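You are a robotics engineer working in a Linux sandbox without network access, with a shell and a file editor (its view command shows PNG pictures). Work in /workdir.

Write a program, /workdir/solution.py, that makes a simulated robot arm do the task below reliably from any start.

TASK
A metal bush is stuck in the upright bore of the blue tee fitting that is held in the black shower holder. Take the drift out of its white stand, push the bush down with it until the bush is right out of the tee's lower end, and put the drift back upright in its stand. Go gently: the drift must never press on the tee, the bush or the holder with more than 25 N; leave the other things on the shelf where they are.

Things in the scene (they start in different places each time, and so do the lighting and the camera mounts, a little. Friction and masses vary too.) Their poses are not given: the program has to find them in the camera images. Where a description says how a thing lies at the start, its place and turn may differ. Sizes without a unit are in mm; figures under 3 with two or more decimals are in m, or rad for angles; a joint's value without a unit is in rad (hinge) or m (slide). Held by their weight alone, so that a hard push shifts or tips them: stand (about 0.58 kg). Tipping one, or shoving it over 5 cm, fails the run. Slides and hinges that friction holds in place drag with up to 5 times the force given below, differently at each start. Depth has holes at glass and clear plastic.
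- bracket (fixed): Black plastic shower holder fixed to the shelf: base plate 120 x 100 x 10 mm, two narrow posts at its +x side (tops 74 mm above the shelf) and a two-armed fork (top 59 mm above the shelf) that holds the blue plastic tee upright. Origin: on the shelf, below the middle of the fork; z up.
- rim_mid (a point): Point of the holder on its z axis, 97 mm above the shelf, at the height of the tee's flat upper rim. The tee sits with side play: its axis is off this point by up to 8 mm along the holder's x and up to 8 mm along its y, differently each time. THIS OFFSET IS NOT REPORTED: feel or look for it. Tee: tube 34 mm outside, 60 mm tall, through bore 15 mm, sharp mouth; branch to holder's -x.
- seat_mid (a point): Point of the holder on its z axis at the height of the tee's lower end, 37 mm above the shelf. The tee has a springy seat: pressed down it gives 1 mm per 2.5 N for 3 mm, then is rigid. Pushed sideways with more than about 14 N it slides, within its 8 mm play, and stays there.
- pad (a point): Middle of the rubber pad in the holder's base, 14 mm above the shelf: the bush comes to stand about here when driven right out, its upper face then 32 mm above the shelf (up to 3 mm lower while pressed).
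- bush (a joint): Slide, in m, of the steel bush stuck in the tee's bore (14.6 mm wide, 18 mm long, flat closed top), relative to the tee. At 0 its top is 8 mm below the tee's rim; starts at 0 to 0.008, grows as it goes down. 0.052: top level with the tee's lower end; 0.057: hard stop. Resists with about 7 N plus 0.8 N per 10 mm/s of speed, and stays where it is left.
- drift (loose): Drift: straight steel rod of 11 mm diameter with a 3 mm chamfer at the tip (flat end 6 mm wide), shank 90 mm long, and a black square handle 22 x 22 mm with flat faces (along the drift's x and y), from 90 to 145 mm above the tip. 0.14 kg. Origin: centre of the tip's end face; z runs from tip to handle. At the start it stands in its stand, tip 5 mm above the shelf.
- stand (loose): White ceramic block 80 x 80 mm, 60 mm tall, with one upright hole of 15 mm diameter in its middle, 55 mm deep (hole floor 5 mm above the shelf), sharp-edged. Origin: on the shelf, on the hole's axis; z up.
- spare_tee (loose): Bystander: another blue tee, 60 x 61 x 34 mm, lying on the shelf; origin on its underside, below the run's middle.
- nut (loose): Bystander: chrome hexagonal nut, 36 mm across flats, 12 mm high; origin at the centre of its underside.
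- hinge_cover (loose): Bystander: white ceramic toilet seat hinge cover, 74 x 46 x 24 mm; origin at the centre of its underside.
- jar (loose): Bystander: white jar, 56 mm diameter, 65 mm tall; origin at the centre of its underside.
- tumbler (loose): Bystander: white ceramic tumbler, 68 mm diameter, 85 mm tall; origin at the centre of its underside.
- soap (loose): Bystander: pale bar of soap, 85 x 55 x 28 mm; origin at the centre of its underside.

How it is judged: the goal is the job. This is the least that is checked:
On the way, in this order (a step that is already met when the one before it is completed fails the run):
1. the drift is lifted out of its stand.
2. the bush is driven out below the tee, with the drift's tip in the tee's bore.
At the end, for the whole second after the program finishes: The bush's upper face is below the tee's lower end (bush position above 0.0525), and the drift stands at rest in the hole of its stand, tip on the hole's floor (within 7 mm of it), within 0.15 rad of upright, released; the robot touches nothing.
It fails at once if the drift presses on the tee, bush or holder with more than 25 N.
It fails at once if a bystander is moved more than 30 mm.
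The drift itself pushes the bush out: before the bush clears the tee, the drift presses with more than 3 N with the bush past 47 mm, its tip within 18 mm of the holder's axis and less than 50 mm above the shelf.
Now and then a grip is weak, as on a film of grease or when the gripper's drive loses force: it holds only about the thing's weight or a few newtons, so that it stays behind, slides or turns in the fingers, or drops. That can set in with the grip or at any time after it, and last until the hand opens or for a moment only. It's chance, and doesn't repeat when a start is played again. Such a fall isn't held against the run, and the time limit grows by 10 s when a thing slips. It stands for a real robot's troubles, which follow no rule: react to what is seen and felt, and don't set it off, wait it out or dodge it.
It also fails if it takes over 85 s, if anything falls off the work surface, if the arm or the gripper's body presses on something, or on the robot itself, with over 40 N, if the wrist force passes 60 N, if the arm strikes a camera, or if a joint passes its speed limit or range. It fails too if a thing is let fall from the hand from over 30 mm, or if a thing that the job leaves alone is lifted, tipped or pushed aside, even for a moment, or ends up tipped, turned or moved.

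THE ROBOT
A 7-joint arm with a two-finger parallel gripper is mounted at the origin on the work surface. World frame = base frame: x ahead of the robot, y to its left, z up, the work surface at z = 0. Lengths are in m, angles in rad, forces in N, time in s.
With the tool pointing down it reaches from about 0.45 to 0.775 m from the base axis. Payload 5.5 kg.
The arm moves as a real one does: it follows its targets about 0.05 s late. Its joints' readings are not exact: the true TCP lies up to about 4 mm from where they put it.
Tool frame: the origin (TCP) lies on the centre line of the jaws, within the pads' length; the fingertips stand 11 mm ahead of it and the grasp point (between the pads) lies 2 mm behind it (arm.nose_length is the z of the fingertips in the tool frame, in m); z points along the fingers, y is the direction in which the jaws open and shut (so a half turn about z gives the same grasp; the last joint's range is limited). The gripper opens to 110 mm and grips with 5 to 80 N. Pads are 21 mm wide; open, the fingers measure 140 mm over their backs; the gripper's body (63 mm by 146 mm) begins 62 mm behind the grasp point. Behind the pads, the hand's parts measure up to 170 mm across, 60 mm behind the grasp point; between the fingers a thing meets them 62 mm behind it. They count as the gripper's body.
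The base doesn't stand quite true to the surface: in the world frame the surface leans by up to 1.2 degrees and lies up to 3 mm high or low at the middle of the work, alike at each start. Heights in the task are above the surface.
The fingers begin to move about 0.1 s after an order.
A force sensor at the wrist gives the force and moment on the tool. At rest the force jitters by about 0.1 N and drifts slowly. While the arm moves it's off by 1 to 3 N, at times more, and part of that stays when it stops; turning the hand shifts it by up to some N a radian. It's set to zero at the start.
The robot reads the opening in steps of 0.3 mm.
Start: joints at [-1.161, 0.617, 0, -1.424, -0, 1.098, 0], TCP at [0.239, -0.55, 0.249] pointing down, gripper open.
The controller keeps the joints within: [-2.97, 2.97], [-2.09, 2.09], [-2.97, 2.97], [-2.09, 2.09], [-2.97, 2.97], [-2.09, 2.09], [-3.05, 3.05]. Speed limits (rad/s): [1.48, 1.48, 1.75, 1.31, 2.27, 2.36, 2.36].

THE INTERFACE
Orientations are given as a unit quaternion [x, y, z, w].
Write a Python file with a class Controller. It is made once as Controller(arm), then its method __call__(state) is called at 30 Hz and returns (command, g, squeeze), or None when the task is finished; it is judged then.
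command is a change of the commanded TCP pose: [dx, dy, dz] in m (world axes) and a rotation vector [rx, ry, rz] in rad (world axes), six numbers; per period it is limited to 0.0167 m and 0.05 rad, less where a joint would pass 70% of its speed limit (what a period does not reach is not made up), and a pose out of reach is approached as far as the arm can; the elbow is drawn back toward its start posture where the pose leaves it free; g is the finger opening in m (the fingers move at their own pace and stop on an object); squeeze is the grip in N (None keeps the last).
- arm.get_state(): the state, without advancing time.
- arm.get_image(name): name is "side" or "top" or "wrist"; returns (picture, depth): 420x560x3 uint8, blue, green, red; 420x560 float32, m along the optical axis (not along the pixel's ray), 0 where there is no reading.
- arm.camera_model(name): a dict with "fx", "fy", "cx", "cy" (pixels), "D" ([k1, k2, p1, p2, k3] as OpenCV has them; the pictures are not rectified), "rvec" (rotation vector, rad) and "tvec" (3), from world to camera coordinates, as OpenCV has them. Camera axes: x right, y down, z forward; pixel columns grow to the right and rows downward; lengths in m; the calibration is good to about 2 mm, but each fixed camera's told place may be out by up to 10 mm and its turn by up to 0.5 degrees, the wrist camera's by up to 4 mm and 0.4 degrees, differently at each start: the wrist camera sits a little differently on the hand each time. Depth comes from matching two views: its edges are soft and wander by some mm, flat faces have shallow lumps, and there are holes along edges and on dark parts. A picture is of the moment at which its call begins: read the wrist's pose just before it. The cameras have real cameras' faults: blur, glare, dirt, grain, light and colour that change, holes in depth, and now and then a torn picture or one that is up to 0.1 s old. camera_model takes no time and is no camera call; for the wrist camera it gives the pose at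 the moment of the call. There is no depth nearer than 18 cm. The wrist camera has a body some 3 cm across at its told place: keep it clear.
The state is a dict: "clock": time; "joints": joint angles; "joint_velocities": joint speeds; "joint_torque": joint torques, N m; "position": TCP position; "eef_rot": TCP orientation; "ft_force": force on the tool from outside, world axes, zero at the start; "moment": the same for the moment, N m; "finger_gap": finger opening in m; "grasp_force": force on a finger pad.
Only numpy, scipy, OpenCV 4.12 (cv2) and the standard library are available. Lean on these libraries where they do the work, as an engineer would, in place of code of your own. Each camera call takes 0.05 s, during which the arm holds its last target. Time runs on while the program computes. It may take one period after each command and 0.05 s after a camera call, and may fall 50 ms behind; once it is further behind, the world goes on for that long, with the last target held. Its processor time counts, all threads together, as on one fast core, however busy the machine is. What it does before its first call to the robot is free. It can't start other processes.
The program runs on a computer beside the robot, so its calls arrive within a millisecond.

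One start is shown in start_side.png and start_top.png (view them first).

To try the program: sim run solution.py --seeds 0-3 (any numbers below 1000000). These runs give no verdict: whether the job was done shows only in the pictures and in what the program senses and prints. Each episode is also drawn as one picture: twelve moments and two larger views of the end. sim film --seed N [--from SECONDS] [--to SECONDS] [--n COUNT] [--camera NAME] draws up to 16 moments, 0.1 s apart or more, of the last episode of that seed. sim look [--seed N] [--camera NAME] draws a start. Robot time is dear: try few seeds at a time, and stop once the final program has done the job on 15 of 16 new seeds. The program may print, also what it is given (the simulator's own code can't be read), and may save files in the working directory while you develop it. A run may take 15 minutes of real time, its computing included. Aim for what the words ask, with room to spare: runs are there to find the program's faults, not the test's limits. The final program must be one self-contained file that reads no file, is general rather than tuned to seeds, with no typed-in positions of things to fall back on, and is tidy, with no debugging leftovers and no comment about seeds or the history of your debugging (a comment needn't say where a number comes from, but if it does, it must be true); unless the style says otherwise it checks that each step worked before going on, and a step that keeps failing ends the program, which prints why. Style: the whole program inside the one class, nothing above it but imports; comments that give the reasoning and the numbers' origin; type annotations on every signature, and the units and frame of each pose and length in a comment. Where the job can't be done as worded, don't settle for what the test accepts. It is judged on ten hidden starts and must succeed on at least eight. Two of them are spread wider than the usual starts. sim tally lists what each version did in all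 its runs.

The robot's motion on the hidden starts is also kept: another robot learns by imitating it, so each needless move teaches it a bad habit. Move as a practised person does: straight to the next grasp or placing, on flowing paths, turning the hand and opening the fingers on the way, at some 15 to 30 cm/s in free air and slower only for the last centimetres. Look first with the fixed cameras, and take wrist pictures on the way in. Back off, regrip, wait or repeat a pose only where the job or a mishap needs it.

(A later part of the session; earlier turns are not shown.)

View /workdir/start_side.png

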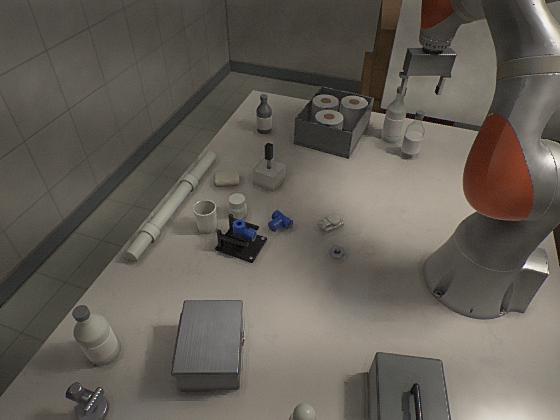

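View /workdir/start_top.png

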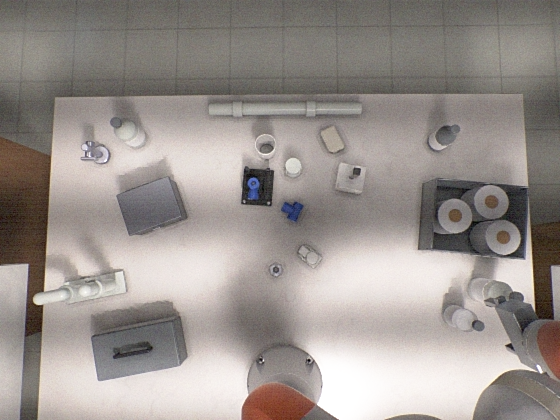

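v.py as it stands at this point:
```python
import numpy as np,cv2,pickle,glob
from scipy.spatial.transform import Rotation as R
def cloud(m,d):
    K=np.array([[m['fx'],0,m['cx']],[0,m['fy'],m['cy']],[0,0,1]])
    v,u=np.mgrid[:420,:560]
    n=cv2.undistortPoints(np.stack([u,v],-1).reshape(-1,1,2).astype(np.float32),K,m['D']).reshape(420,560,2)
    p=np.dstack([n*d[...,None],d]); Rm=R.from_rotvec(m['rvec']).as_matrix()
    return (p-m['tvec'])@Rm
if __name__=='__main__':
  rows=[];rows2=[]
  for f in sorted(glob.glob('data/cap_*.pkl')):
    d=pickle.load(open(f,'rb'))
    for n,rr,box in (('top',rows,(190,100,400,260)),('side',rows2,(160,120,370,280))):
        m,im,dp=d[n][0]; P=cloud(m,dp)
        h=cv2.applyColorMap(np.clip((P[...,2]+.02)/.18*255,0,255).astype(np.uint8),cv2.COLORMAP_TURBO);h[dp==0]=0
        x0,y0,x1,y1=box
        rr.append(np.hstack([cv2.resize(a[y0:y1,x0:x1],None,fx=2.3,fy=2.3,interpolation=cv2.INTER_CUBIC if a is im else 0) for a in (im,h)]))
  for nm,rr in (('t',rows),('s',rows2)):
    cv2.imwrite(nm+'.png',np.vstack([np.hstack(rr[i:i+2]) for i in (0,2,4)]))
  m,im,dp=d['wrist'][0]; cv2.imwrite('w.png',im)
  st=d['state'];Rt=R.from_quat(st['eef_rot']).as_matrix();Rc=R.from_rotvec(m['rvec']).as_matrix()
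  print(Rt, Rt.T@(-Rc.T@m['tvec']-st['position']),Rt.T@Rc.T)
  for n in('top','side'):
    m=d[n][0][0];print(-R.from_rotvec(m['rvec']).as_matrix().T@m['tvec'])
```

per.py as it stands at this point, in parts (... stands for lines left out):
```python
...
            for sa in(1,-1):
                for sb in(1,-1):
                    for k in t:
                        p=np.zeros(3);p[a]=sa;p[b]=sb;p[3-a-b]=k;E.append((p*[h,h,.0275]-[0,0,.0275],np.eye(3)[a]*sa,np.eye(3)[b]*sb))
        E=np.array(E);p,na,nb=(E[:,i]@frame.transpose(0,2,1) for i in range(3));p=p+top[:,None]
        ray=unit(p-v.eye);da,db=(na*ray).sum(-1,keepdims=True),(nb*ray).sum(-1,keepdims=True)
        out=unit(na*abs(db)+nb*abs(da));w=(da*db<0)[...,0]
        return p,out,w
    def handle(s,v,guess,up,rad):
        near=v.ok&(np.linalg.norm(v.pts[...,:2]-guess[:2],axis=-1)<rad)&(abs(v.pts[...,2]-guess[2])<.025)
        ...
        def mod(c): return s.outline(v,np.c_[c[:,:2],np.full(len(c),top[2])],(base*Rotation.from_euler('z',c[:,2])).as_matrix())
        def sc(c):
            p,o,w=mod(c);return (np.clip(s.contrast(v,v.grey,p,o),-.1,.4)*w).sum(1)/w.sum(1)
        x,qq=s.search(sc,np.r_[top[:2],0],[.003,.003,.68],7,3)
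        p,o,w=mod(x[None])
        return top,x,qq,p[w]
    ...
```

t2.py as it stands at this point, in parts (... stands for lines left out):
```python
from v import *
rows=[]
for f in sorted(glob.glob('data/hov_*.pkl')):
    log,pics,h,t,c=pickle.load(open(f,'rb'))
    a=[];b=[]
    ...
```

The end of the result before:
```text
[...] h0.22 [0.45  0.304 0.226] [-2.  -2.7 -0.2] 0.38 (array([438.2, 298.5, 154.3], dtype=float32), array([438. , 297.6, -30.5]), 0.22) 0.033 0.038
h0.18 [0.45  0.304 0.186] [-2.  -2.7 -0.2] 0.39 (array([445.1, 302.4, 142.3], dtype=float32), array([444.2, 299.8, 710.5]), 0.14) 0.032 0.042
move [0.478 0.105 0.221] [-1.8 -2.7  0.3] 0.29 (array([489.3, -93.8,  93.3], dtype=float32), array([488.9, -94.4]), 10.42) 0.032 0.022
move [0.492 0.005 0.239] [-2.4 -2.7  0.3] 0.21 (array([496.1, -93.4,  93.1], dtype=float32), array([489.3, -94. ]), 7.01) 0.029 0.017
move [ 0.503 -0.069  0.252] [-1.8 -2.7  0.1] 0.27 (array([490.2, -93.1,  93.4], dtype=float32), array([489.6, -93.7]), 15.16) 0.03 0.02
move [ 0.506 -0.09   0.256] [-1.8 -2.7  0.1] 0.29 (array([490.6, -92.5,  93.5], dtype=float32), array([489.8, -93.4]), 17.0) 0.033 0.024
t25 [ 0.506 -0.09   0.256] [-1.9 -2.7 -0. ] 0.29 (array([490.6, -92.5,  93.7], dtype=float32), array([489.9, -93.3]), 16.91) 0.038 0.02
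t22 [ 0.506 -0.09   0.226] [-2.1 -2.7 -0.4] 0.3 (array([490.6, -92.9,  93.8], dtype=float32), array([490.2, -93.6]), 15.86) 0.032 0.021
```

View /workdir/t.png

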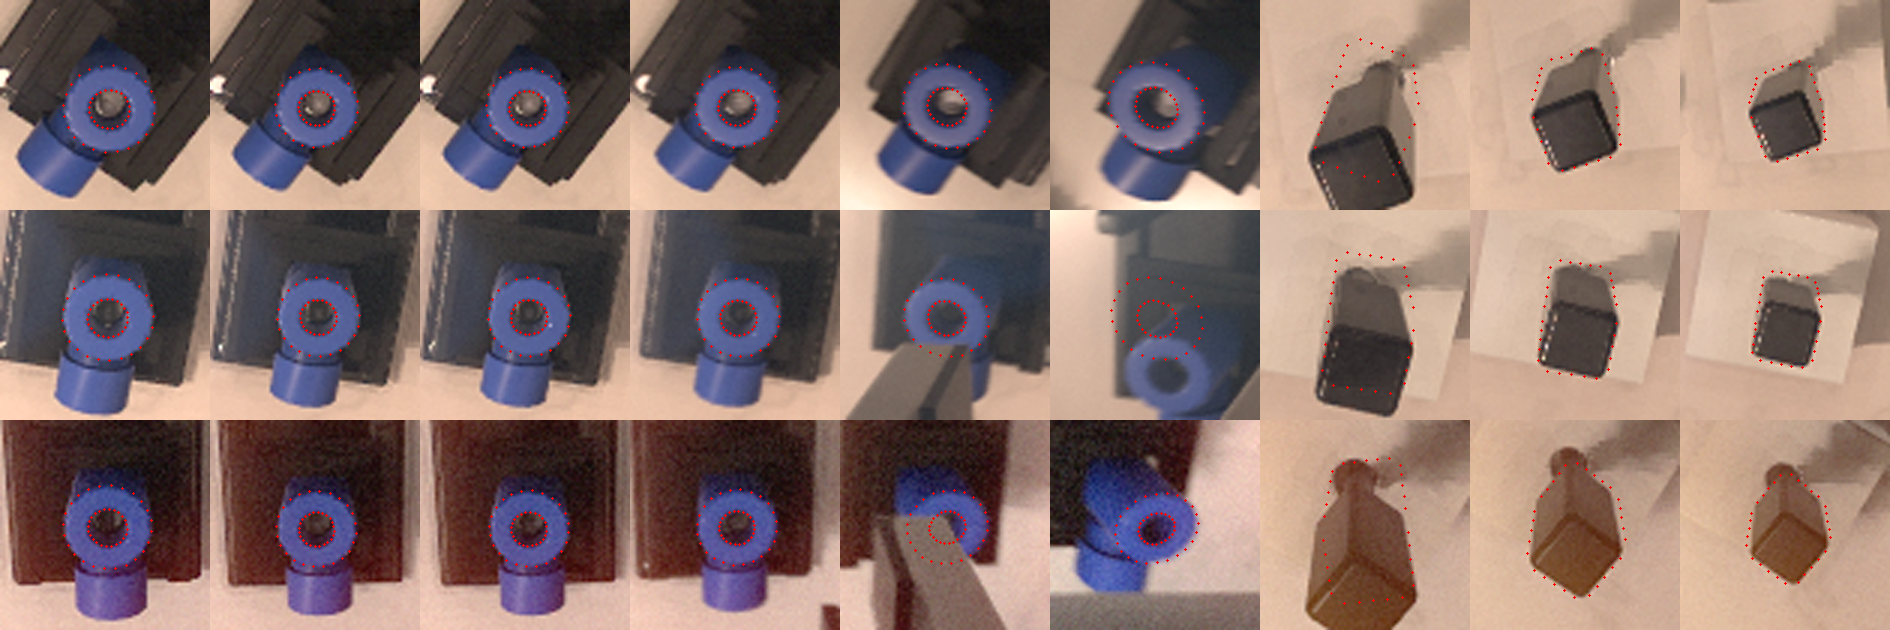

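```bash
cd /workdir; python3 - <<'E'
s=open('per.py').read()
s=s.replace("h=.011;t=","h=.011-s.RR;t=").replace("[h,h,.0275]-","[h,h,.0275-s.RR]-").replace("return p,out,w","return p+s.RR*out,out,w").replace("    rays={}","    rays={};RR=.003")
s=s.replace("[.003,.003,.68],7,3)","[.003,.003,.68],7,4)")
open('per.py','w').write(s)
E
cat > t5.py <<'E'
from v import *
from per import *
np.set_printoptions(suppress=True,linewidth=200)
s=P();rows=[]
for f in sorted(glob.glob('data/hov_*.pkl')):
    log,pics,h,t,c=pickle.load(open(f,'rb'));up=unit(np.r_[-c[:2],1]);a=[]
    for s.RR in(0.001,.002,.003,.004,.005):
        o=[]
        for tag,st,m,im,dp in pics[2:9]:
            v=s.view('wrist',m,im,dp,st);r=s.handle(v,h,up,.04);o.append(np.r_[r[1][:2]*1e3,np.degrees(r[1][2]),r[2]])
        o=np.array(o);print(s.RR,np.median(o,0).round(2),o[:,2].round(0))
        uv=s.project(v,r[3]);o=uv.mean(0).astype(int)-30;cr=cv2.getRectSubPix(im,(60,60),tuple(o+29.5)).astype(float)
        cr=cv2.resize(np.clip(cr/np.percentile(cr,95)*220,0,255).astype(np.uint8),None,fx=6,fy=6,interpolation=cv2.INTER_CUBIC)
        for p in uv:cv2.circle(cr,tuple(((p-o+.5)*6).astype(int)),1,(0,0,255),-1)
        a.append(cr)
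    rows.append(np.hstack(a))
cv2.imwrite('t.png',np.vstack(rows))
E
OMP_NUM_THREADS=1 python3 t5.py
cat > proto.py <<'E'
import sys,pickle,time;sys.path.insert(0,'/workdir')
exec(open('/workdir/per.py').read())
class Controller(P):
    def __init__(s, arm):
        s.arm=arm; s.g=s.run(); s.log=[]; s.pics=[];s.v=np.zeros(3);s.gap=.06;s.shift=np.zeros(3);s.tag=''
    def __call__(s, st):
        s.st=st
        c=next(s.g,None)
        if c is not None: s.log.append((s.tag,st,s.p.copy()))
        else: pickle.dump((s.log,s.pics,s.info),open('data/pro_%d.pkl'%time.time_ns(),'wb'))
        return c
    def snap(s,tag,n='wrist'):
        st=s.arm.get_state();m=s.arm.camera_model(n);im,dp=s.arm.get_image(n);s.pics.append((tag,st,m,im,dp))
        return s.view(n,m,im,dp,st,s.shift)
    def go(s,p,r,T,snap=0,stop=None,arc=False):
        p0,r0=s.p,s.r;dr=(r*r0.inv()).as_rotvec();n=int(T*30)
        for i in range(1,n+5):
            u=min(1,i/n)
            if not stop:u=u*u*(3-2*u)
            q=p0+(p-p0)*u;rr=Rotation.from_rotvec(dr*u)*r0
            if arc:q[:2]=unit(q[:2])*(np.hypot(*p0[:2])*(1-u)+u*np.hypot(*p[:2]))
            c=np.r_[q-s.p,(rr*s.r.inv()).as_rotvec()];s.p,s.r=q,rr
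            yield c,s.gap,50.
            if stop and s.st['ft_force'][2]>stop:return
            if snap and i%snap==0: s.snap(s.tag)
    def run(s):
        v=s.snap('top','top');Pt=v.pts
        ok=v.ok&(Pt[...,0]>.35)&(Pt[...,0]<.75)&(abs(Pt[...,1])<.4)
        Q=Pt[ok][::7];A=np.c_[Q[:,:2],np.ones(len(Q))];k=abs(Q[:,2])<.025
        for t in(.012,.006,.005): c=np.linalg.lstsq(A[k],Q[k,2],rcond=None)[0];k=abs(A@c-Q[:,2])<t
        H=Pt[...,2]-Pt[...,:2]@c[:2]-c[2];s.snap('side','side')
        h=np.median(Pt[ok&(H>.135)&(H<.17)],0);b=v.col;bl=(b[...,0]-b[...,2])/(b[...,0]+b[...,2]+10)
        t=np.median(Pt[ok&(H>.085)&(bl>.08)],0);up=unit(np.r_[-c[:2],1])
        s.shift=s.fingers(s.snap('cal'))[0]
        s.p=s.st['position'].copy();s.r=Rotation.from_quat(s.st['eef_rot'])
        base=Rotation.align_vectors([up],[[0,0,1]])[0];rot=lambda a:base*Rotation.from_euler('z',a)*Rotation.from_euler('x',np.pi)
        a=np.arctan2(h[1],h[0])+np.pi
        s.tag='fly';yield from s.go(np.r_[h[:2],.23],rot(a),3,arc=True)
        top,x,q,_=s.handle(s.snap('h'),h,up,.04);top=np.r_[x[:2],top[2]];a+=(x[2]-a+np.pi/4)%(np.pi/2)-np.pi/4;r=rot(a)
        yield from s.go(top+up*.05,r,.8);s.snap('h2')
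        G=top-up*.039;s.tag='down';yield from s.go(G,r,.8);s.snap('pre')
        s.tag='close';s.gap=0.;yield from s.go(G,r,.8);s.snap('closed')
        s.tag='lift';yield from s.go(G+up*.14,r,1.2,9)
        s.tag='carry';yield from s.go(np.r_[t[:2],.25],r,1.6,12,arc=True)
        top2,x,q,_=s.rim(s.snap('t'),t,up,.03);B=np.r_[x,top2[2]];L=.106
        s.info=dict(top=top,B=B,up=up,shift=s.shift,G=G);print(s.info,q,top2)
        s.tag='app';yield from s.go(B+up*(L+.006),r,.8,8)
        s.tag='push';yield from s.go(B+up*(L-.055),r,3,stop=19);s.snap('push')
        s.tag='push2';yield from s.go(B+up*(L-.072),r,2.5,stop=16);s.snap('push2')
        s.tag='out';yield from s.go(B+up*(L+.03),r,1.2);s.snap('out')
        s.tag='back';yield from s.go(G+up*.13,r,1.6,12,arc=True)
        s.tag='app2';yield from s.go(G+up*.06,r,1,10)
        s.tag='ins';yield from s.go(G-up*.004,r,2,stop=6)
        s.tag='open';s.gap=.06;yield from s.go(s.p,r,.4)
        s.tag='up';yield from s.go(s.p+up*.08,r,.8);s.snap('end')
E
sim run proto.py --seeds 0-2
cat > t6.py <<'E'
from v import *
import sys
np.set_printoptions(suppress=True,linewidth=200)
rows=[]
for k,f in enumerate(sorted(glob.glob('data/pro_*.pkl'))):
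    log,pics,info=pickle.load(open(f,'rb'));print(f,info)
    for i,(tag,st,p) in enumerate(log):
        if tag in('close','push','push2','ins','lift','out') and (i%(4 if k==0 else 8)==0 or (i<len(log)-3 and log[i+3][0]!=tag and tag in('push2','ins'))):
            print(tag,round(st['clock'],2),'depth %.1f'%((info['B'][2]+.106-st['position'][2])*1e3),((st['position']-p)*1e3).round(2),st['ft_force'].round(1),st['moment'].round(2),round(st['finger_gap']*1e3,1),round(st['grasp_force'],1))
    a=[];b=[]
    for tag,st,m,im,dp in [pics[i] for i in(5,6,7,9,12,15,17,19,-7,-4,-2)]:
        P=cloud(m,dp);H=cv2.applyColorMap(np.clip((dp-.17)/.2*255,0,255).astype(np.uint8),cv2.COLORMAP_TURBO);H[dp==0]=0
        c=im[180:305,240:310].astype(float);c=np.clip(c/np.percentile(c,95)*220,0,255).astype(np.uint8)
        a.append(cv2.resize(c,None,fx=2.6,fy=2.6,interpolation=cv2.INTER_CUBIC));b.append(cv2.resize(H[180:270,240:310],None,fx=2.6,fy=2.6,interpolation=0))
    rows+=[np.hstack(a),np.hstack(b)]
cv2.imwrite('s.png',np.vstack(rows))
E
python3 t6.py
```

View /workdir/t.png

View /workdir/s.png

```text
0.001 [587.67 -95.91  11.24   0.25] [12. 11. 23. 11. 11. 11. 12.]
0.002 [587.12 -95.87  11.88   0.27] [ 6. 12. 11. 12. 12. 12. 12.]
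0.003 [586.95 -95.96  12.99   0.28] [12. 12. 11. 13. 13. 14. 13.]
0.004 [586.95 -95.65  14.29   0.28] [14. 13.  9. 13. 16. 16. 17.]
0.005 [586.57 -95.36  16.48   0.28] [17. 11.  9. 12. 17. 16. 17.]
0.001 [ 582.93 -186.21  -27.08    0.3 ] [-22. -33. -29. -28. -27. -27. -24.]
0.002 [ 582.84 -186.44  -29.47    0.31] [-27. -32. -29. -29. -30. -30. -27.]
0.003 [ 582.66 -186.39  -30.74    0.33] [-28. -33. -31. -31. -30. -31. -27.]
0.004 [ 582.44 -186.38  -30.74    0.35] [-33. -34. -31. -28. -31. -31. -27.]
0.005 [ 582.49 -186.41  -31.81    0.35] [-35. -32. -31. -31. -32. -33. -30.]
0.001 [437.54 297.91  -2.38   0.26] [-1.  2. -3. -2. -6. -5. -2.]
0.002 [437.23 297.86  -3.02   0.28] [ -3.   1.  -2.  -4. -10. -10.  -2.]
0.003 [437.11 297.51  -8.88   0.29] [ -4.   2.  -3.  -9. -10. -10.  -9.]
0.004 [437.07 297.54  -7.14   0.29] [ -5.   1.  -4.  -8.  -9. -10.  -7.]
0.005 [437.21 297.59  -5.37   0.28] [-8.  0. -6. -7. -5. -5. -4.]
seed 0: ran (25.5 s)
  peaks (forces smoothed over 0.04 s; joint_speed as a share of its limit): {'wrist_N': 31.01, 'joint_speed': 0.31}
  printed:
    {'top': array([ 0.59011955, -0.09521884,  0.14621578]), 'B': array([0.65034408, 0.16243643, 0.09642051]), 'up': array([ 0.01064434, -0.01698819,  0.99979903]), 'shift': array([-0.00268906,  0.00125   ,  0.00100078]), 'G': array([ 0.58970442, -0.09455631,  0.10722362])} 27.075768 [0.6548778  0.1633705  0.09642051]
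seed 1: ran (26.3 s)
  peaks (forces smoothed over 0.04 s; joint_speed as a share of its limit): {'wrist_N': 12.21, 'joint_speed': 0.48}
  printed:
    {'top': array([0.44072303, 0.29746346, 0.15338591]), 'B': array([ 0.49377598, -0.09358096,  0.09361383]), 'up': array([ 0.00781679, -0.02419148,  0.99967678]), 'shift': array([-0.0018125 , -0.00274922,  0.00015469]), 'G': array([0.44041818, 0.29840693, 0.11439851])} 16.883057 [ 0.4949545  -0.09413504  0.09361383]
seed 2: ran (20.98 s, 0.05 s of it while the program computed)
  peaks (forces smoothed over 0.04 s; joint_speed as a share of its limit): {'wrist_N': 37.3, 'joint_speed': 0.3}
  printed:
    {'top': array([ 0.58590451, -0.18682816,  0.14545916]), 'B': array([0.56281008, 0.10349199, 0.09708698]), 'up': array([ 0.00560294, -0.01865029,  0.99981037]), 'shift': array([-0.00325156,  0.00059297, -0.00140859]), 'G': array([ 0.58568599, -0.1861008 ,  0.10646656])} 21.893547 [0.56380934 0.10306828 0.09708698]
seed 0 drawn, picture: /workdir/pics/film_12_0.png
seed 1 drawn, picture: /workdir/pics/film_12_1.png
seed 2 drawn, picture: /workdir/pics/film_12_2.png
3 run
data/pro_1799214960401690908.pkl {'top': array([ 0.58590451, -0.18682816,  0.14545916]), 'B': array([0.56281008, 0.10349199, 0.09708698]), 'up': array([ 0.00560294, -0.01865029,  0.99981037]), 'shift': array([-0.00325156,  0.00059297, -0.00140859]), 'G': array([ 0.58568599, -0.1861008 ,  0.10646656])}
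close 5.37 depth 96.6 [-0.    0.   -0.01] [-0.1  0.   0.1] [-0.03 -0.01 -0.  ] 59.9 0.0
close 5.5 depth 96.6 [-0. -0.  0.] [-0.1 -0.1  0.1] [-0.04 -0.    0.01] 34.1 0.0
close 5.63 depth 96.6 [-0.02  0.01 -0.01] [-0.3 -0.   0.1] [-0.02  0.04  0.  ] 21.9 49.2
close 5.77 depth 96.6 [-0.02  0.01 -0.01] [-0.2 -0.1  0.1] [-0.02  0.04  0.01] 21.9 49.2
close 5.9 depth 96.6 [-0.02  0.01 -0.01] [-0.3  0.2  0.1] [-0.01  0.04  0.  ] 21.9 49.2
close 6.03 depth 96.6 [-0.02  0.01 -0.01] [-0.3  0.2  0.2] [0.   0.04 0.  ] 21.9 49.2
close 6.17 depth 96.6 [-0.02  0.01 -0.01] [-0.2  0.1  0.1] [-0.01  0.05  0.  ] 21.9 49.2
lift 6.35 depth 96.4 [-0.09  0.08 -2.55] [-0.2  0.6 -2.6] [-0.02  0.02 -0.  ] 21.9 49.2
lift 6.48 depth 90.4 [-0.23  0.2  -7.63] [ 0.2  0.6 -2.6] [-0.05  0.01  0.02] 21.9 49.2
lift 6.67 depth 74.1 [ 0.18  0.08 -8.73] [ 0.6 -0.6 -6.5] [-0.07 -0.07  0.01] 21.9 49.2
lift 6.8 depth 57.3 [ -0.25   0.3  -13.34] [ 1.6  0.8 -2.5] [-0.03  0.01 -0.  ] 21.9 49.2
lift 6.93 depth 34.7 [ -0.15   0.26 -13.94] [ 0.3  0.2 -0.8] [-0.04  0.01  0.02] 21.9 49.2
lift 7.12 depth 11.8 [ -0.28   0.32 -13.61] [ 1.4  0.5 -1.2] [-0.04  0.    0.01] 21.9 49.2
lift 7.25 depth -10.2 [ -0.06   0.22 -11.3 ] [-0.4 -0.3 -0.5] [-0.03  0.01 -0.01] 21.9 49.2
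lift 7.43 depth -27.8 [-0.21  0.22 -8.21] [-0.3 -0.6 -1.7] [-0.03  0.03  0.01] 21.9 49.2
lift 7.57 depth -39.8 [ 0.03  0.04 -3.2 ] [0.1 0.1 0.1] [-0.04  0.01  0.02] 21.9 49.2
lift 7.75 depth -43.4 [-0.   -0.    0.03] [-0.1 -0.  -2.3] [-0.04  0.01  0.  ] 21.9 49.2
push 10.95 depth -5.5 [ 0.01 -0.03  1.56] [ 0.4 -0.2 -0.9] [-0.06  0.   -0.  ] 21.9 49.2
push 11.08 depth -2.8 [-0.04 -0.04  1.56] [ 0.  -0.1 -1.3] [-0.04  0.01 -0.01] 21.9 49.2
push 11.22 depth -0.1 [-0.04 -0.04  1.55] [-0.   0.3 -1.2] [-0.05 -0.01 -0.01] 21.9 49.2
push 11.35 depth 2.5 [ 0.04 -0.03  1.67] [-0.4 -0.4  3.6] [-0.08  0.08 -0.01] 21.9 49.2
push2 11.45 depth 4.1 [ 0.33 -0.01  2.28] [-0.6 -1.3 23.9] [-0.15  0.32  0.01] 21.9 49.2
out 11.53 depth 4.7 [0.61 0.08 1.66] [-1.5 -0.8 30.7] [0.06 0.63 0.01] 21.9 49.5
out 11.72 depth 4.8 [ 0.62  0.2  -0.24] [-1.5  0.4 25.4] [0.32 0.67 0.  ] 21.9 49.7
out 11.85 depth 2.9 [ 0.14  0.15 -2.17] [ 0.9 -0.1  3.1] [ 0.06 -0.11 -0.01] 21.9 49.7
out 11.98 depth -1.2 [-0.06  0.05 -3.21] [-0.2  0.3 -1.5] [-0.04  0.02  0.01] 21.9 49.7
out 12.12 depth -6.6 [-0.08  0.06 -3.62] [ 0.2  0.1 -2.6] [-0.06  0.02  0.01] 21.9 49.7
out 12.25 depth -12.6 [-0.07  0.06 -3.63] [ 0.6 -0.2 -2. ] [-0.04  0.02 -0.  ] 21.9 49.7
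out 12.38 depth -18.6 [-0.06  0.05 -3.29] [-0.2  0.2 -1.4] [-0.06  0.02 -0.  ] 21.9 49.7
out 12.52 depth -23.8 [-0.05  0.04 -2.59] [ 0.4 -0.7 -2. ] [-0.05  0.02 -0.  ] 21.9 49.7
out 12.65 depth -27.7 [-0.03  0.02 -1.53] [-0.1 -0.2 -1.2] [-0.03  0.01  0.01] 21.9 49.7
out 12.78 depth -29.8 [-0.02 -0.   -0.21] [ 0.2  0.2 -1.3] [-0.05  0.01  0.01] 21.9 49.7
ins 16.25 depth 37.3 [ 0.04 -0.06  2.5 ] [ 0.1 -0.2 -0.3] [-0.03 -0.01 -0.01] 21.9 49.7
ins 16.38 depth 41.6 [-0.03 -0.03  2.49] [-0.1 -0.3 -1.3] [-0.03 -0.01  0.  ] 21.9 49.7
ins 16.52 depth 45.9 [-0.04 -0.03  2.46] [ 0.1 -0.4 -1.5] [-0.04  0.01 -0.01] 21.9 49.7
ins 16.65 depth 50.2 [-0.04 -0.03  2.46] [ 0.1 -0.1 -1.6] [-0.03  0.01 -0.  ] 21.9 49.7
ins 16.78 depth 54.4 [-0.04 -0.03  2.46] [-0.5 -0.4 -1.9] [-0.02  0.01  0.  ] 21.9 49.7
ins 16.92 depth 58.7 [-0.04 -0.03  2.47] [ 0.3 -0.6 -0.7] [-0.03  0.    0.01] 21.9 49.7
ins 17.05 depth 63.0 [-0.04 -0.03  2.47] [ 0.1  0.2 -1.6] [-0.03  0.01  0.  ] 21.9 49.7
ins 17.18 depth 67.2 [-0.04 -0.03  2.47] [-0.7 -0.3 -1.8] [-0.03  0.01  0.02] 21.9 49.7
ins 17.32 depth 71.5 [-0.04 -0.03  2.47] [ 0.2  0.5 -1.3] [-0.04  0.01  0.  ] 21.9 49.7
ins 17.45 depth 75.8 [-0.04 -0.03  2.47] [ 0.3  0.3 -2.3] [-0.04  0.02  0.  ] 21.9 49.7
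ins 17.58 depth 80.0 [-0.04 -0.03  2.47] [ 0.4 -0.1 -1.4] [-0.04  0.01  0.01] 21.9 49.7
ins 17.72 depth 84.3 [-0.04 -0.03  2.47] [ 0.  -0.2 -1.7] [-0.03  0.01 -0.01] 21.9 49.7
ins 17.85 depth 88.6 [-0.04 -0.03  2.47] [-0.1  0.2 -1.3] [-0.03  0.   -0.01] 21.9 49.7
ins 17.98 depth 92.8 [-0.05 -0.01  2.46] [-0.3  0.8 -1.1] [0.08 0.04 0.01] 21.9 49.7
ins 18.02 depth 93.9 [-0.05  0.01  2.46] [-0.5 -0.1 -1. ] [0.11 0.06 0.01] 21.9 49.7
ins 18.05 depth 95.0 [-0.06  0.02  2.46] [ 0.   0.6 -0.9] [0.16 0.08 0.  ] 21.9 49.7
ins 18.08 depth 96.0 [-0.07  0.03  2.46] [-0.3  1.1 -1. ] [0.2 0.1 0. ] 21.9 49.7
data/pro_1799214964467288317.pkl {'top': array([0.44072303, 0.29746346, 0.15338591]), 'B': array([ 0.49377598, -0.09358096,  0.09361383]), 'up': array([ 0.00781679, -0.02419148,  0.99967678]), 'shift': array([-0.0018125 , -0.00274922,  0.00015469]), 'G': array([0.44041818, 0.29840693, 0.11439851])}
close 5.37 depth 83.7 [ -23.89 -104.26    1.52] [0.4 1.  0.5] [-0.05  0.   -0.02] 59.9 0.0
close 5.63 depth 83.7 [ -23.9  -104.25    1.53] [0.5 1.  0.4] [-0.06  0.   -0.01] 2.6 0.0
close 5.9 depth 83.7 [ -23.89 -104.26    1.53] [0.4 1.  0.4] [-0.03  0.01 -0.01] 0.6 0.0
close 6.17 depth 83.7 [ -23.89 -104.25    1.53] [0.3 0.8 0.3] [-0.05  0.   -0.02] 0.6 0.0
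lift 6.48 depth 77.4 [ -24.07 -104.13   -5.98] [ 0.4  0.4 -1.8] [-0.07 -0.   -0.01] 0.6 0.0
lift 6.8 depth 44.3 [ -24.1  -103.98  -11.68] [-0.3  1.3 -2.1] [-0.06 -0.   -0.02] 0.6 0.0
lift 7.12 depth -1.2 [ -24.13 -103.98  -11.93] [-0.6  2.3  0.7] [-0.07  0.   -0.01] 0.6 0.0
lift 7.43 depth -40.9 [ -24.06 -104.11   -6.53] [0.3 0.7 0.2] [-0.08  0.   -0.  ] 0.6 0.0
lift 7.75 depth -56.4 [ -23.85 -104.24    1.61] [0.5 0.4 0.1] [-0.06 -0.01 -0.02] 0.6 0.0
push 11.08 depth -4.4 [ -23.88 -104.3     3.15] [-0.2  0.8  0.7] [-0.04 -0.   -0.  ] 0.6 0.0
push 11.35 depth 1.1 [ -23.88 -104.29    3.14] [0.6 1.1 0. ] [-0.05 -0.01 -0.02] 0.6 0.0
push 11.62 depth 6.5 [ -23.88 -104.3     3.14] [-0.2  0.6 -0.1] [-0.05 -0.01 -0.01] 0.6 0.0
push 11.88 depth 11.9 [ -23.88 -104.29    3.14] [0.1 0.8 0.4] [-0.04 -0.   -0.01] 0.6 0.0
push 12.15 depth 17.3 [ -23.88 -104.29    3.14] [ 0.4  0.8 -0.2] [-0.04 -0.   -0.02] 0.6 0.0
push 12.42 depth 22.7 [ -23.88 -104.29    3.14] [0.1 0.4 0.7] [-0.03  0.01 -0.01] 0.6 0.0
push 12.68 depth 28.2 [ -23.88 -104.29    3.14] [0.2 0.8 0.6] [-0.04 -0.01 -0.01] 0.6 0.0
push 12.95 depth 33.6 [ -23.88 -104.3     3.14] [0.5 0.9 0.7] [-0.04  0.   -0.01] 0.6 0.0
push 13.22 depth 39.0 [ -23.88 -104.29    3.14] [0.7 0.4 0.7] [-0.04  0.    0.  ] 0.6 0.0
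push 13.48 depth 44.4 [ -23.88 -104.29    3.14] [0.1 0.5 0.3] [-0.03 -0.   -0.02] 0.6 0.0
push 13.75 depth 49.8 [ -23.88 -104.29    3.14] [0.7 0.7 0.2] [-0.04  0.01 -0.02] 0.6 0.0
push2 14.02 depth 53.5 [ -23.92 -104.25    1.71] [ 0.3  0.7 -0.2] [-0.04 -0.01 -0.01] 0.6 0.0
push2 14.33 depth 55.0 [ -23.89 -104.27    2.07] [0.2 0.6 0.2] [-0.05 -0.01 -0.02] 0.6 0.0
push2 14.6 depth 56.8 [ -23.89 -104.27    2.07] [ 0.4  1.  -0.1] [-0.04 -0.   -0.02] 0.6 0.0
push2 14.87 depth 58.6 [ -23.89 -104.27    2.07] [0.2 0.8 0.2] [-0.03 -0.02 -0.02] 0.6 0.0
push2 15.13 depth 60.4 [ -23.89 -104.27    2.07] [0.2 0.4 0.3] [-0.05  0.   -0.01] 0.6 0.0
push2 15.4 depth 62.2 [ -23.89 -104.27    2.07] [0.6 0.7 0.1] [-0.04 -0.01 -0.02] 0.6 0.0
push2 15.67 depth 64.1 [ -23.89 -104.27    2.07] [ 0.1  0.6 -0.2] [-0.05 -0.01 -0.02] 0.6 0.0
push2 15.93 depth 65.9 [ -23.89 -104.27    2.07] [0.  0.9 0.1] [-0.04  0.01 -0.  ] 0.6 0.0
push2 16.2 depth 67.7 [ -23.89 -104.27    2.07] [-0.2  0.7  0.1] [-0.05 -0.01 -0.01] 0.6 0.0
push2 16.47 depth 69.5 [ -23.89 -104.27    2.07] [ 0.2  0.7 -0. ] [-0.05  0.   -0.01] 0.6 0.0
push2 16.6 depth 70.4 [ -23.9  -104.25    1.63] [ 0.2  0.7 -0.3] [-0.04  0.   -0.01] 0.6 0.0
push2 16.63 depth 70.5 [ -23.91 -104.25    1.53] [ 0.3  0.8 -0.1] [-0.04  0.01 -0.02] 0.6 0.0
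push2 16.67 depth 70.5 [ -23.92 -104.25    1.51] [0.2 0.8 0.1] [-0.05  0.   -0.01] 0.6 0.0
out 16.78 depth 70.5 [ -23.93 -104.23    0.63] [-0.   0.8 -0.1] [-0.04 -0.01 -0.01] 0.6 0.0
out 17.05 depth 58.7 [ -24.03 -104.05   -5.96] [ 0.4  0.9 -0.9] [-0.04  0.   -0.  ] 0.6 0.0
out 17.32 depth 29.6 [ -23.99 -104.     -8.53] [ 0.7  0.3 -1.2] [-0.04 -0.02 -0.03] 0.6 0.0
out 17.58 depth -3.6 [ -23.94 -104.06   -7.11] [0.4 1.  0.1] [-0.05 -0.   -0.02] 0.6 0.0
out 17.85 depth -27.3 [ -23.86 -104.21   -1.71] [0.9 0.9 1. ] [-0.05  0.01 -0.01] 0.6 0.0
ins 21.45 depth 25.3 [ -23.8  -104.29    4.15] [0.5 0.5 0.6] [-0.05 -0.01 -0.01] 0.6 0.0
ins 21.72 depth 34.0 [ -23.88 -104.32    4.06] [0.3 0.5 0.7] [-0.06  0.02 -0.02] 0.6 0.0
ins 21.98 depth 42.5 [ -23.88 -104.31    4.06] [-0.   0.3 -0. ] [-0.06  0.   -0.02] 0.6 0.0
ins 22.25 depth 51.0 [ -23.88 -104.32    4.06] [1.  0.7 0.2] [-0.05 -0.   -0.02] 0.6 0.0
ins 22.52 depth 59.6 [ -23.88 -104.31    4.06] [0.2 0.3 0.5] [-0.04 -0.   -0.02] 0.6 0.0
ins 22.78 depth 68.1 [ -23.88 -104.31    4.06] [0.4 0.8 0.6] [-0.05 -0.   -0.02] 0.6 0.0
ins 23.05 depth 76.6 [ -23.88 -104.32    4.06] [ 0.2  1.1 -0.2] [-0.05  0.   -0.02] 0.6 0.0
ins 23.32 depth 85.2 [ -23.88 -104.31    4.06] [0.1 0.6 0.4] [-0.04 -0.   -0.01] 0.6 0.0
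ins 23.38 depth 87.2 [ -23.9  -104.27    2.01] [ 0.3  0.8 -1.2] [-0.05  0.   -0.02] 0.6 0.0
ins 23.42 depth 87.7 [ -23.97 -104.28    1.53] [ 0.3  0.8 -0.7] [-0.06  0.   -0.01] 0.6 0.0
ins 23.45 depth 87.8 [ -23.97 -104.28    1.44] [ 0.4  0.9 -0. ] [-0.05 -0.01 -0.02] 0.6 0.0
data/pro_1799214967516563995.pkl {'top': array([ 0.59011955, -0.09521884,  0.14621578]), 'B': array([0.65034408, 0.16243643, 0.09642051]), 'up': array([ 0.01064434, -0.01698819,  0.99979903]), 'shift': array([-0.00268906,  0.00125   ,  0.00100078]), 'G': array([ 0.58970442, -0.09455631,  0.10722362])}
close 5.37 depth 95.2 [-0.    0.   -0.01] [-1.  -0.6  0.2] [-0.05  0.02 -0.01] 59.9 0.0
close 5.63 depth 95.1 [ 0.05 -0.    0.07] [-1.3 -0.5  1.9] [-0.03  0.05 -0.02] 22.2 48.6
close 5.9 depth 95.1 [0.05 0.01 0.06] [-1.3 -0.4  1.9] [-0.02  0.04 -0.01] 22.2 48.6
close 6.17 depth 95.1 [0.05 0.01 0.06] [-1.5 -0.3  1.9] [-0.01  0.04 -0.01] 22.2 48.6
lift 6.48 depth 89.0 [-0.28  0.16 -7.63] [-1.8 -0.8 -3.1] [-0.05  0.04 -0.02] 22.2 48.6
lift 6.8 depth 55.9 [ -0.32   0.25 -13.33] [-1.5 -0.9 -2.6] [-0.05  0.05 -0.02] 22.2 48.6
lift 7.12 depth 10.4 [ -0.35   0.26 -13.6 ] [-1.5  0.2 -1.1] [-0.04  0.05 -0.01] 22.2 48.6
lift 7.43 depth -29.2 [-0.27  0.17 -8.2 ] [-1.5  0.1 -2.1] [-0.04  0.05 -0.01] 22.2 48.6
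lift 7.75 depth -44.8 [-0.    0.    0.03] [-1.2 -0.2 -2.1] [-0.04  0.02 -0.01] 22.2 48.6
push 11.08 depth -2.8 [-0.03 -0.04  1.54] [-1.2 -0.8 -2.2] [-0.06  0.04 -0.02] 22.2 48.6
push 11.35 depth 2.6 [0.07 0.04 1.61] [-0.5  0.6  0.1] [ 0.26 -0.26 -0.01] 22.2 48.5
push 11.62 depth 7.9 [0.2  0.19 1.67] [ 0.9  1.6 -0.8] [ 0.61 -0.63 -0.02] 22.2 48.8
push 11.88 depth 13.0 [0.42 0.14 2.08] [0.6 0.2 9.5] [ 0.27 -0.45 -0.01] 21.9 49.0
push 12.15 depth 18.3 [0.46 0.15 2.16] [1.  0.4 9.7] [ 0.28 -0.44 -0.02] 21.9 49.0
push 12.42 depth 23.7 [0.46 0.15 2.16] [-0.   1.   9.7] [ 0.27 -0.43 -0.02] 21.9 49.0
push 12.68 depth 29.1 [0.47 0.15 2.17] [0.5 0.4 9.7] [ 0.28 -0.45 -0.01] 21.9 49.0
push 12.95 depth 34.6 [0.48 0.16 2.16] [ 0.6  0.2 10.1] [ 0.27 -0.45 -0.01] 21.9 49.0
push 13.22 depth 40.0 [0.48 0.16 2.16] [ 0.6  0.4 10.1] [ 0.28 -0.46 -0.01] 21.9 49.0
push 13.48 depth 45.4 [0.49 0.16 2.17] [0.1 1.  9.9] [ 0.28 -0.45 -0.01] 21.9 49.0
push 13.75 depth 50.8 [0.5  0.16 2.17] [ 0.7  0.7 10. ] [ 0.28 -0.49 -0.01] 21.9 49.0
push2 14.02 depth 54.6 [0.43 0.17 0.66] [0.6 0.8 8.2] [ 0.29 -0.52 -0.03] 21.9 49.0
push2 14.33 depth 56.0 [0.47 0.17 1.05] [0.6 0.7 9. ] [ 0.29 -0.49 -0.02] 21.9 49.0
push2 14.6 depth 57.8 [0.47 0.17 1.04] [0.7 0.7 8.9] [ 0.29 -0.51 -0.02] 21.9 49.0
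push2 14.87 depth 59.6 [0.47 0.17 1.04] [0.6 0.6 8.5] [ 0.28 -0.5  -0.02] 21.9 49.0
push2 15.13 depth 61.4 [0.47 0.17 1.04] [0.4 0.7 9. ] [ 0.28 -0.51 -0.02] 21.9 49.0
push2 15.4 depth 63.3 [0.47 0.17 1.04] [0.7 0.4 8.9] [ 0.27 -0.5  -0.02] 21.9 49.0
push2 15.67 depth 65.1 [0.47 0.18 1.04] [1.2 0.5 8.6] [ 0.26 -0.51 -0.02] 21.9 49.0
push2 15.93 depth 66.9 [0.47 0.17 1.04] [0.9 0.9 8.6] [ 0.28 -0.5  -0.02] 21.9 49.0
push2 16.0 depth 67.3 [0.47 0.17 1.03] [0.8 0.8 8.8] [ 0.26 -0.51 -0.02] 21.9 49.0
push2 16.03 depth 67.6 [0.47 0.16 1.04] [0.9 0.6 9.4] [ 0.26 -0.51 -0.03] 21.9 49.0
push2 16.07 depth 67.7 [0.5  0.17 1.09] [ 0.8  0.4 13.7] [ 0.25 -0.46 -0.02] 21.9 49.0
out 16.25 depth 67.5 [ 0.5   0.22 -2.04] [0.8 0.3 4.3] [ 0.19 -0.48 -0.02] 21.9 49.0
out 16.52 depth 51.5 [-0.01  0.32 -8.28] [ 0.8  2.4 -2.7] [ 0.58 -0.61 -0.03] 21.9 49.0
out 16.78 depth 21.0 [ 0.    0.34 -9.79] [ 0.4  1.6 -2.4] [ 0.51 -0.51 -0.02] 21.9 49.0
out 17.05 depth -10.0 [-0.1   0.13 -7.49] [-0.7 -1.  -0.9] [-0.04  0.04 -0.01] 21.9 49.1
out 17.32 depth -28.7 [ 0.01  0.03 -1.27] [-1.3 -0.5 -1. ] [-0.07  0.04 -0.03] 21.9 49.1
ins 20.92 depth 39.1 [-0.01 -0.04  2.51] [-1.6 -0.6 -2.4] [-0.04  0.02 -0.01] 21.9 49.1
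ins 21.18 depth 47.7 [-0.03 -0.03  2.47] [-1.1 -0.4 -1.4] [-0.05  0.04 -0.01] 21.9 49.1
ins 21.45 depth 56.2 [-0.03 -0.03  2.46] [-1.2 -0.4 -1.8] [-0.03  0.04 -0.01] 21.9 49.1
ins 21.72 depth 64.7 [-0.03 -0.03  2.47] [-1.1 -0.4 -1.6] [-0.07  0.05 -0.01] 21.9 49.1
ins 21.98 depth 73.3 [-0.03 -0.03  2.47] [-1.5 -0.4 -1.5] [-0.06  0.04 -0.01] 21.9 49.1
ins 22.25 depth 81.8 [-0.03 -0.03  2.47] [-1.6 -0.5 -1.6] [-0.05  0.04 -0.01] 21.9 49.1
ins 22.52 depth 90.3 [-0.03 -0.03  2.47] [-1.1  0.2 -1.4] [-0.04  0.03 -0.01] 21.9 49.1
ins 22.58 depth 92.5 [-0.03 -0.03  2.47] [-1.4 -0.5 -1.5] [-0.04  0.03  0.01] 21.9 49.1
ins 22.62 depth 93.5 [-0.04 -0.03  2.47] [-1.8 -0.7 -1.4] [-0.06  0.04 -0.  ] 21.9 49.1
ins 22.65 depth 94.6 [-0.04 -0.03  2.47] [-1.6 -0.7 -1.5] [-0.08  0.02  0.01] 21.9 49.1
```

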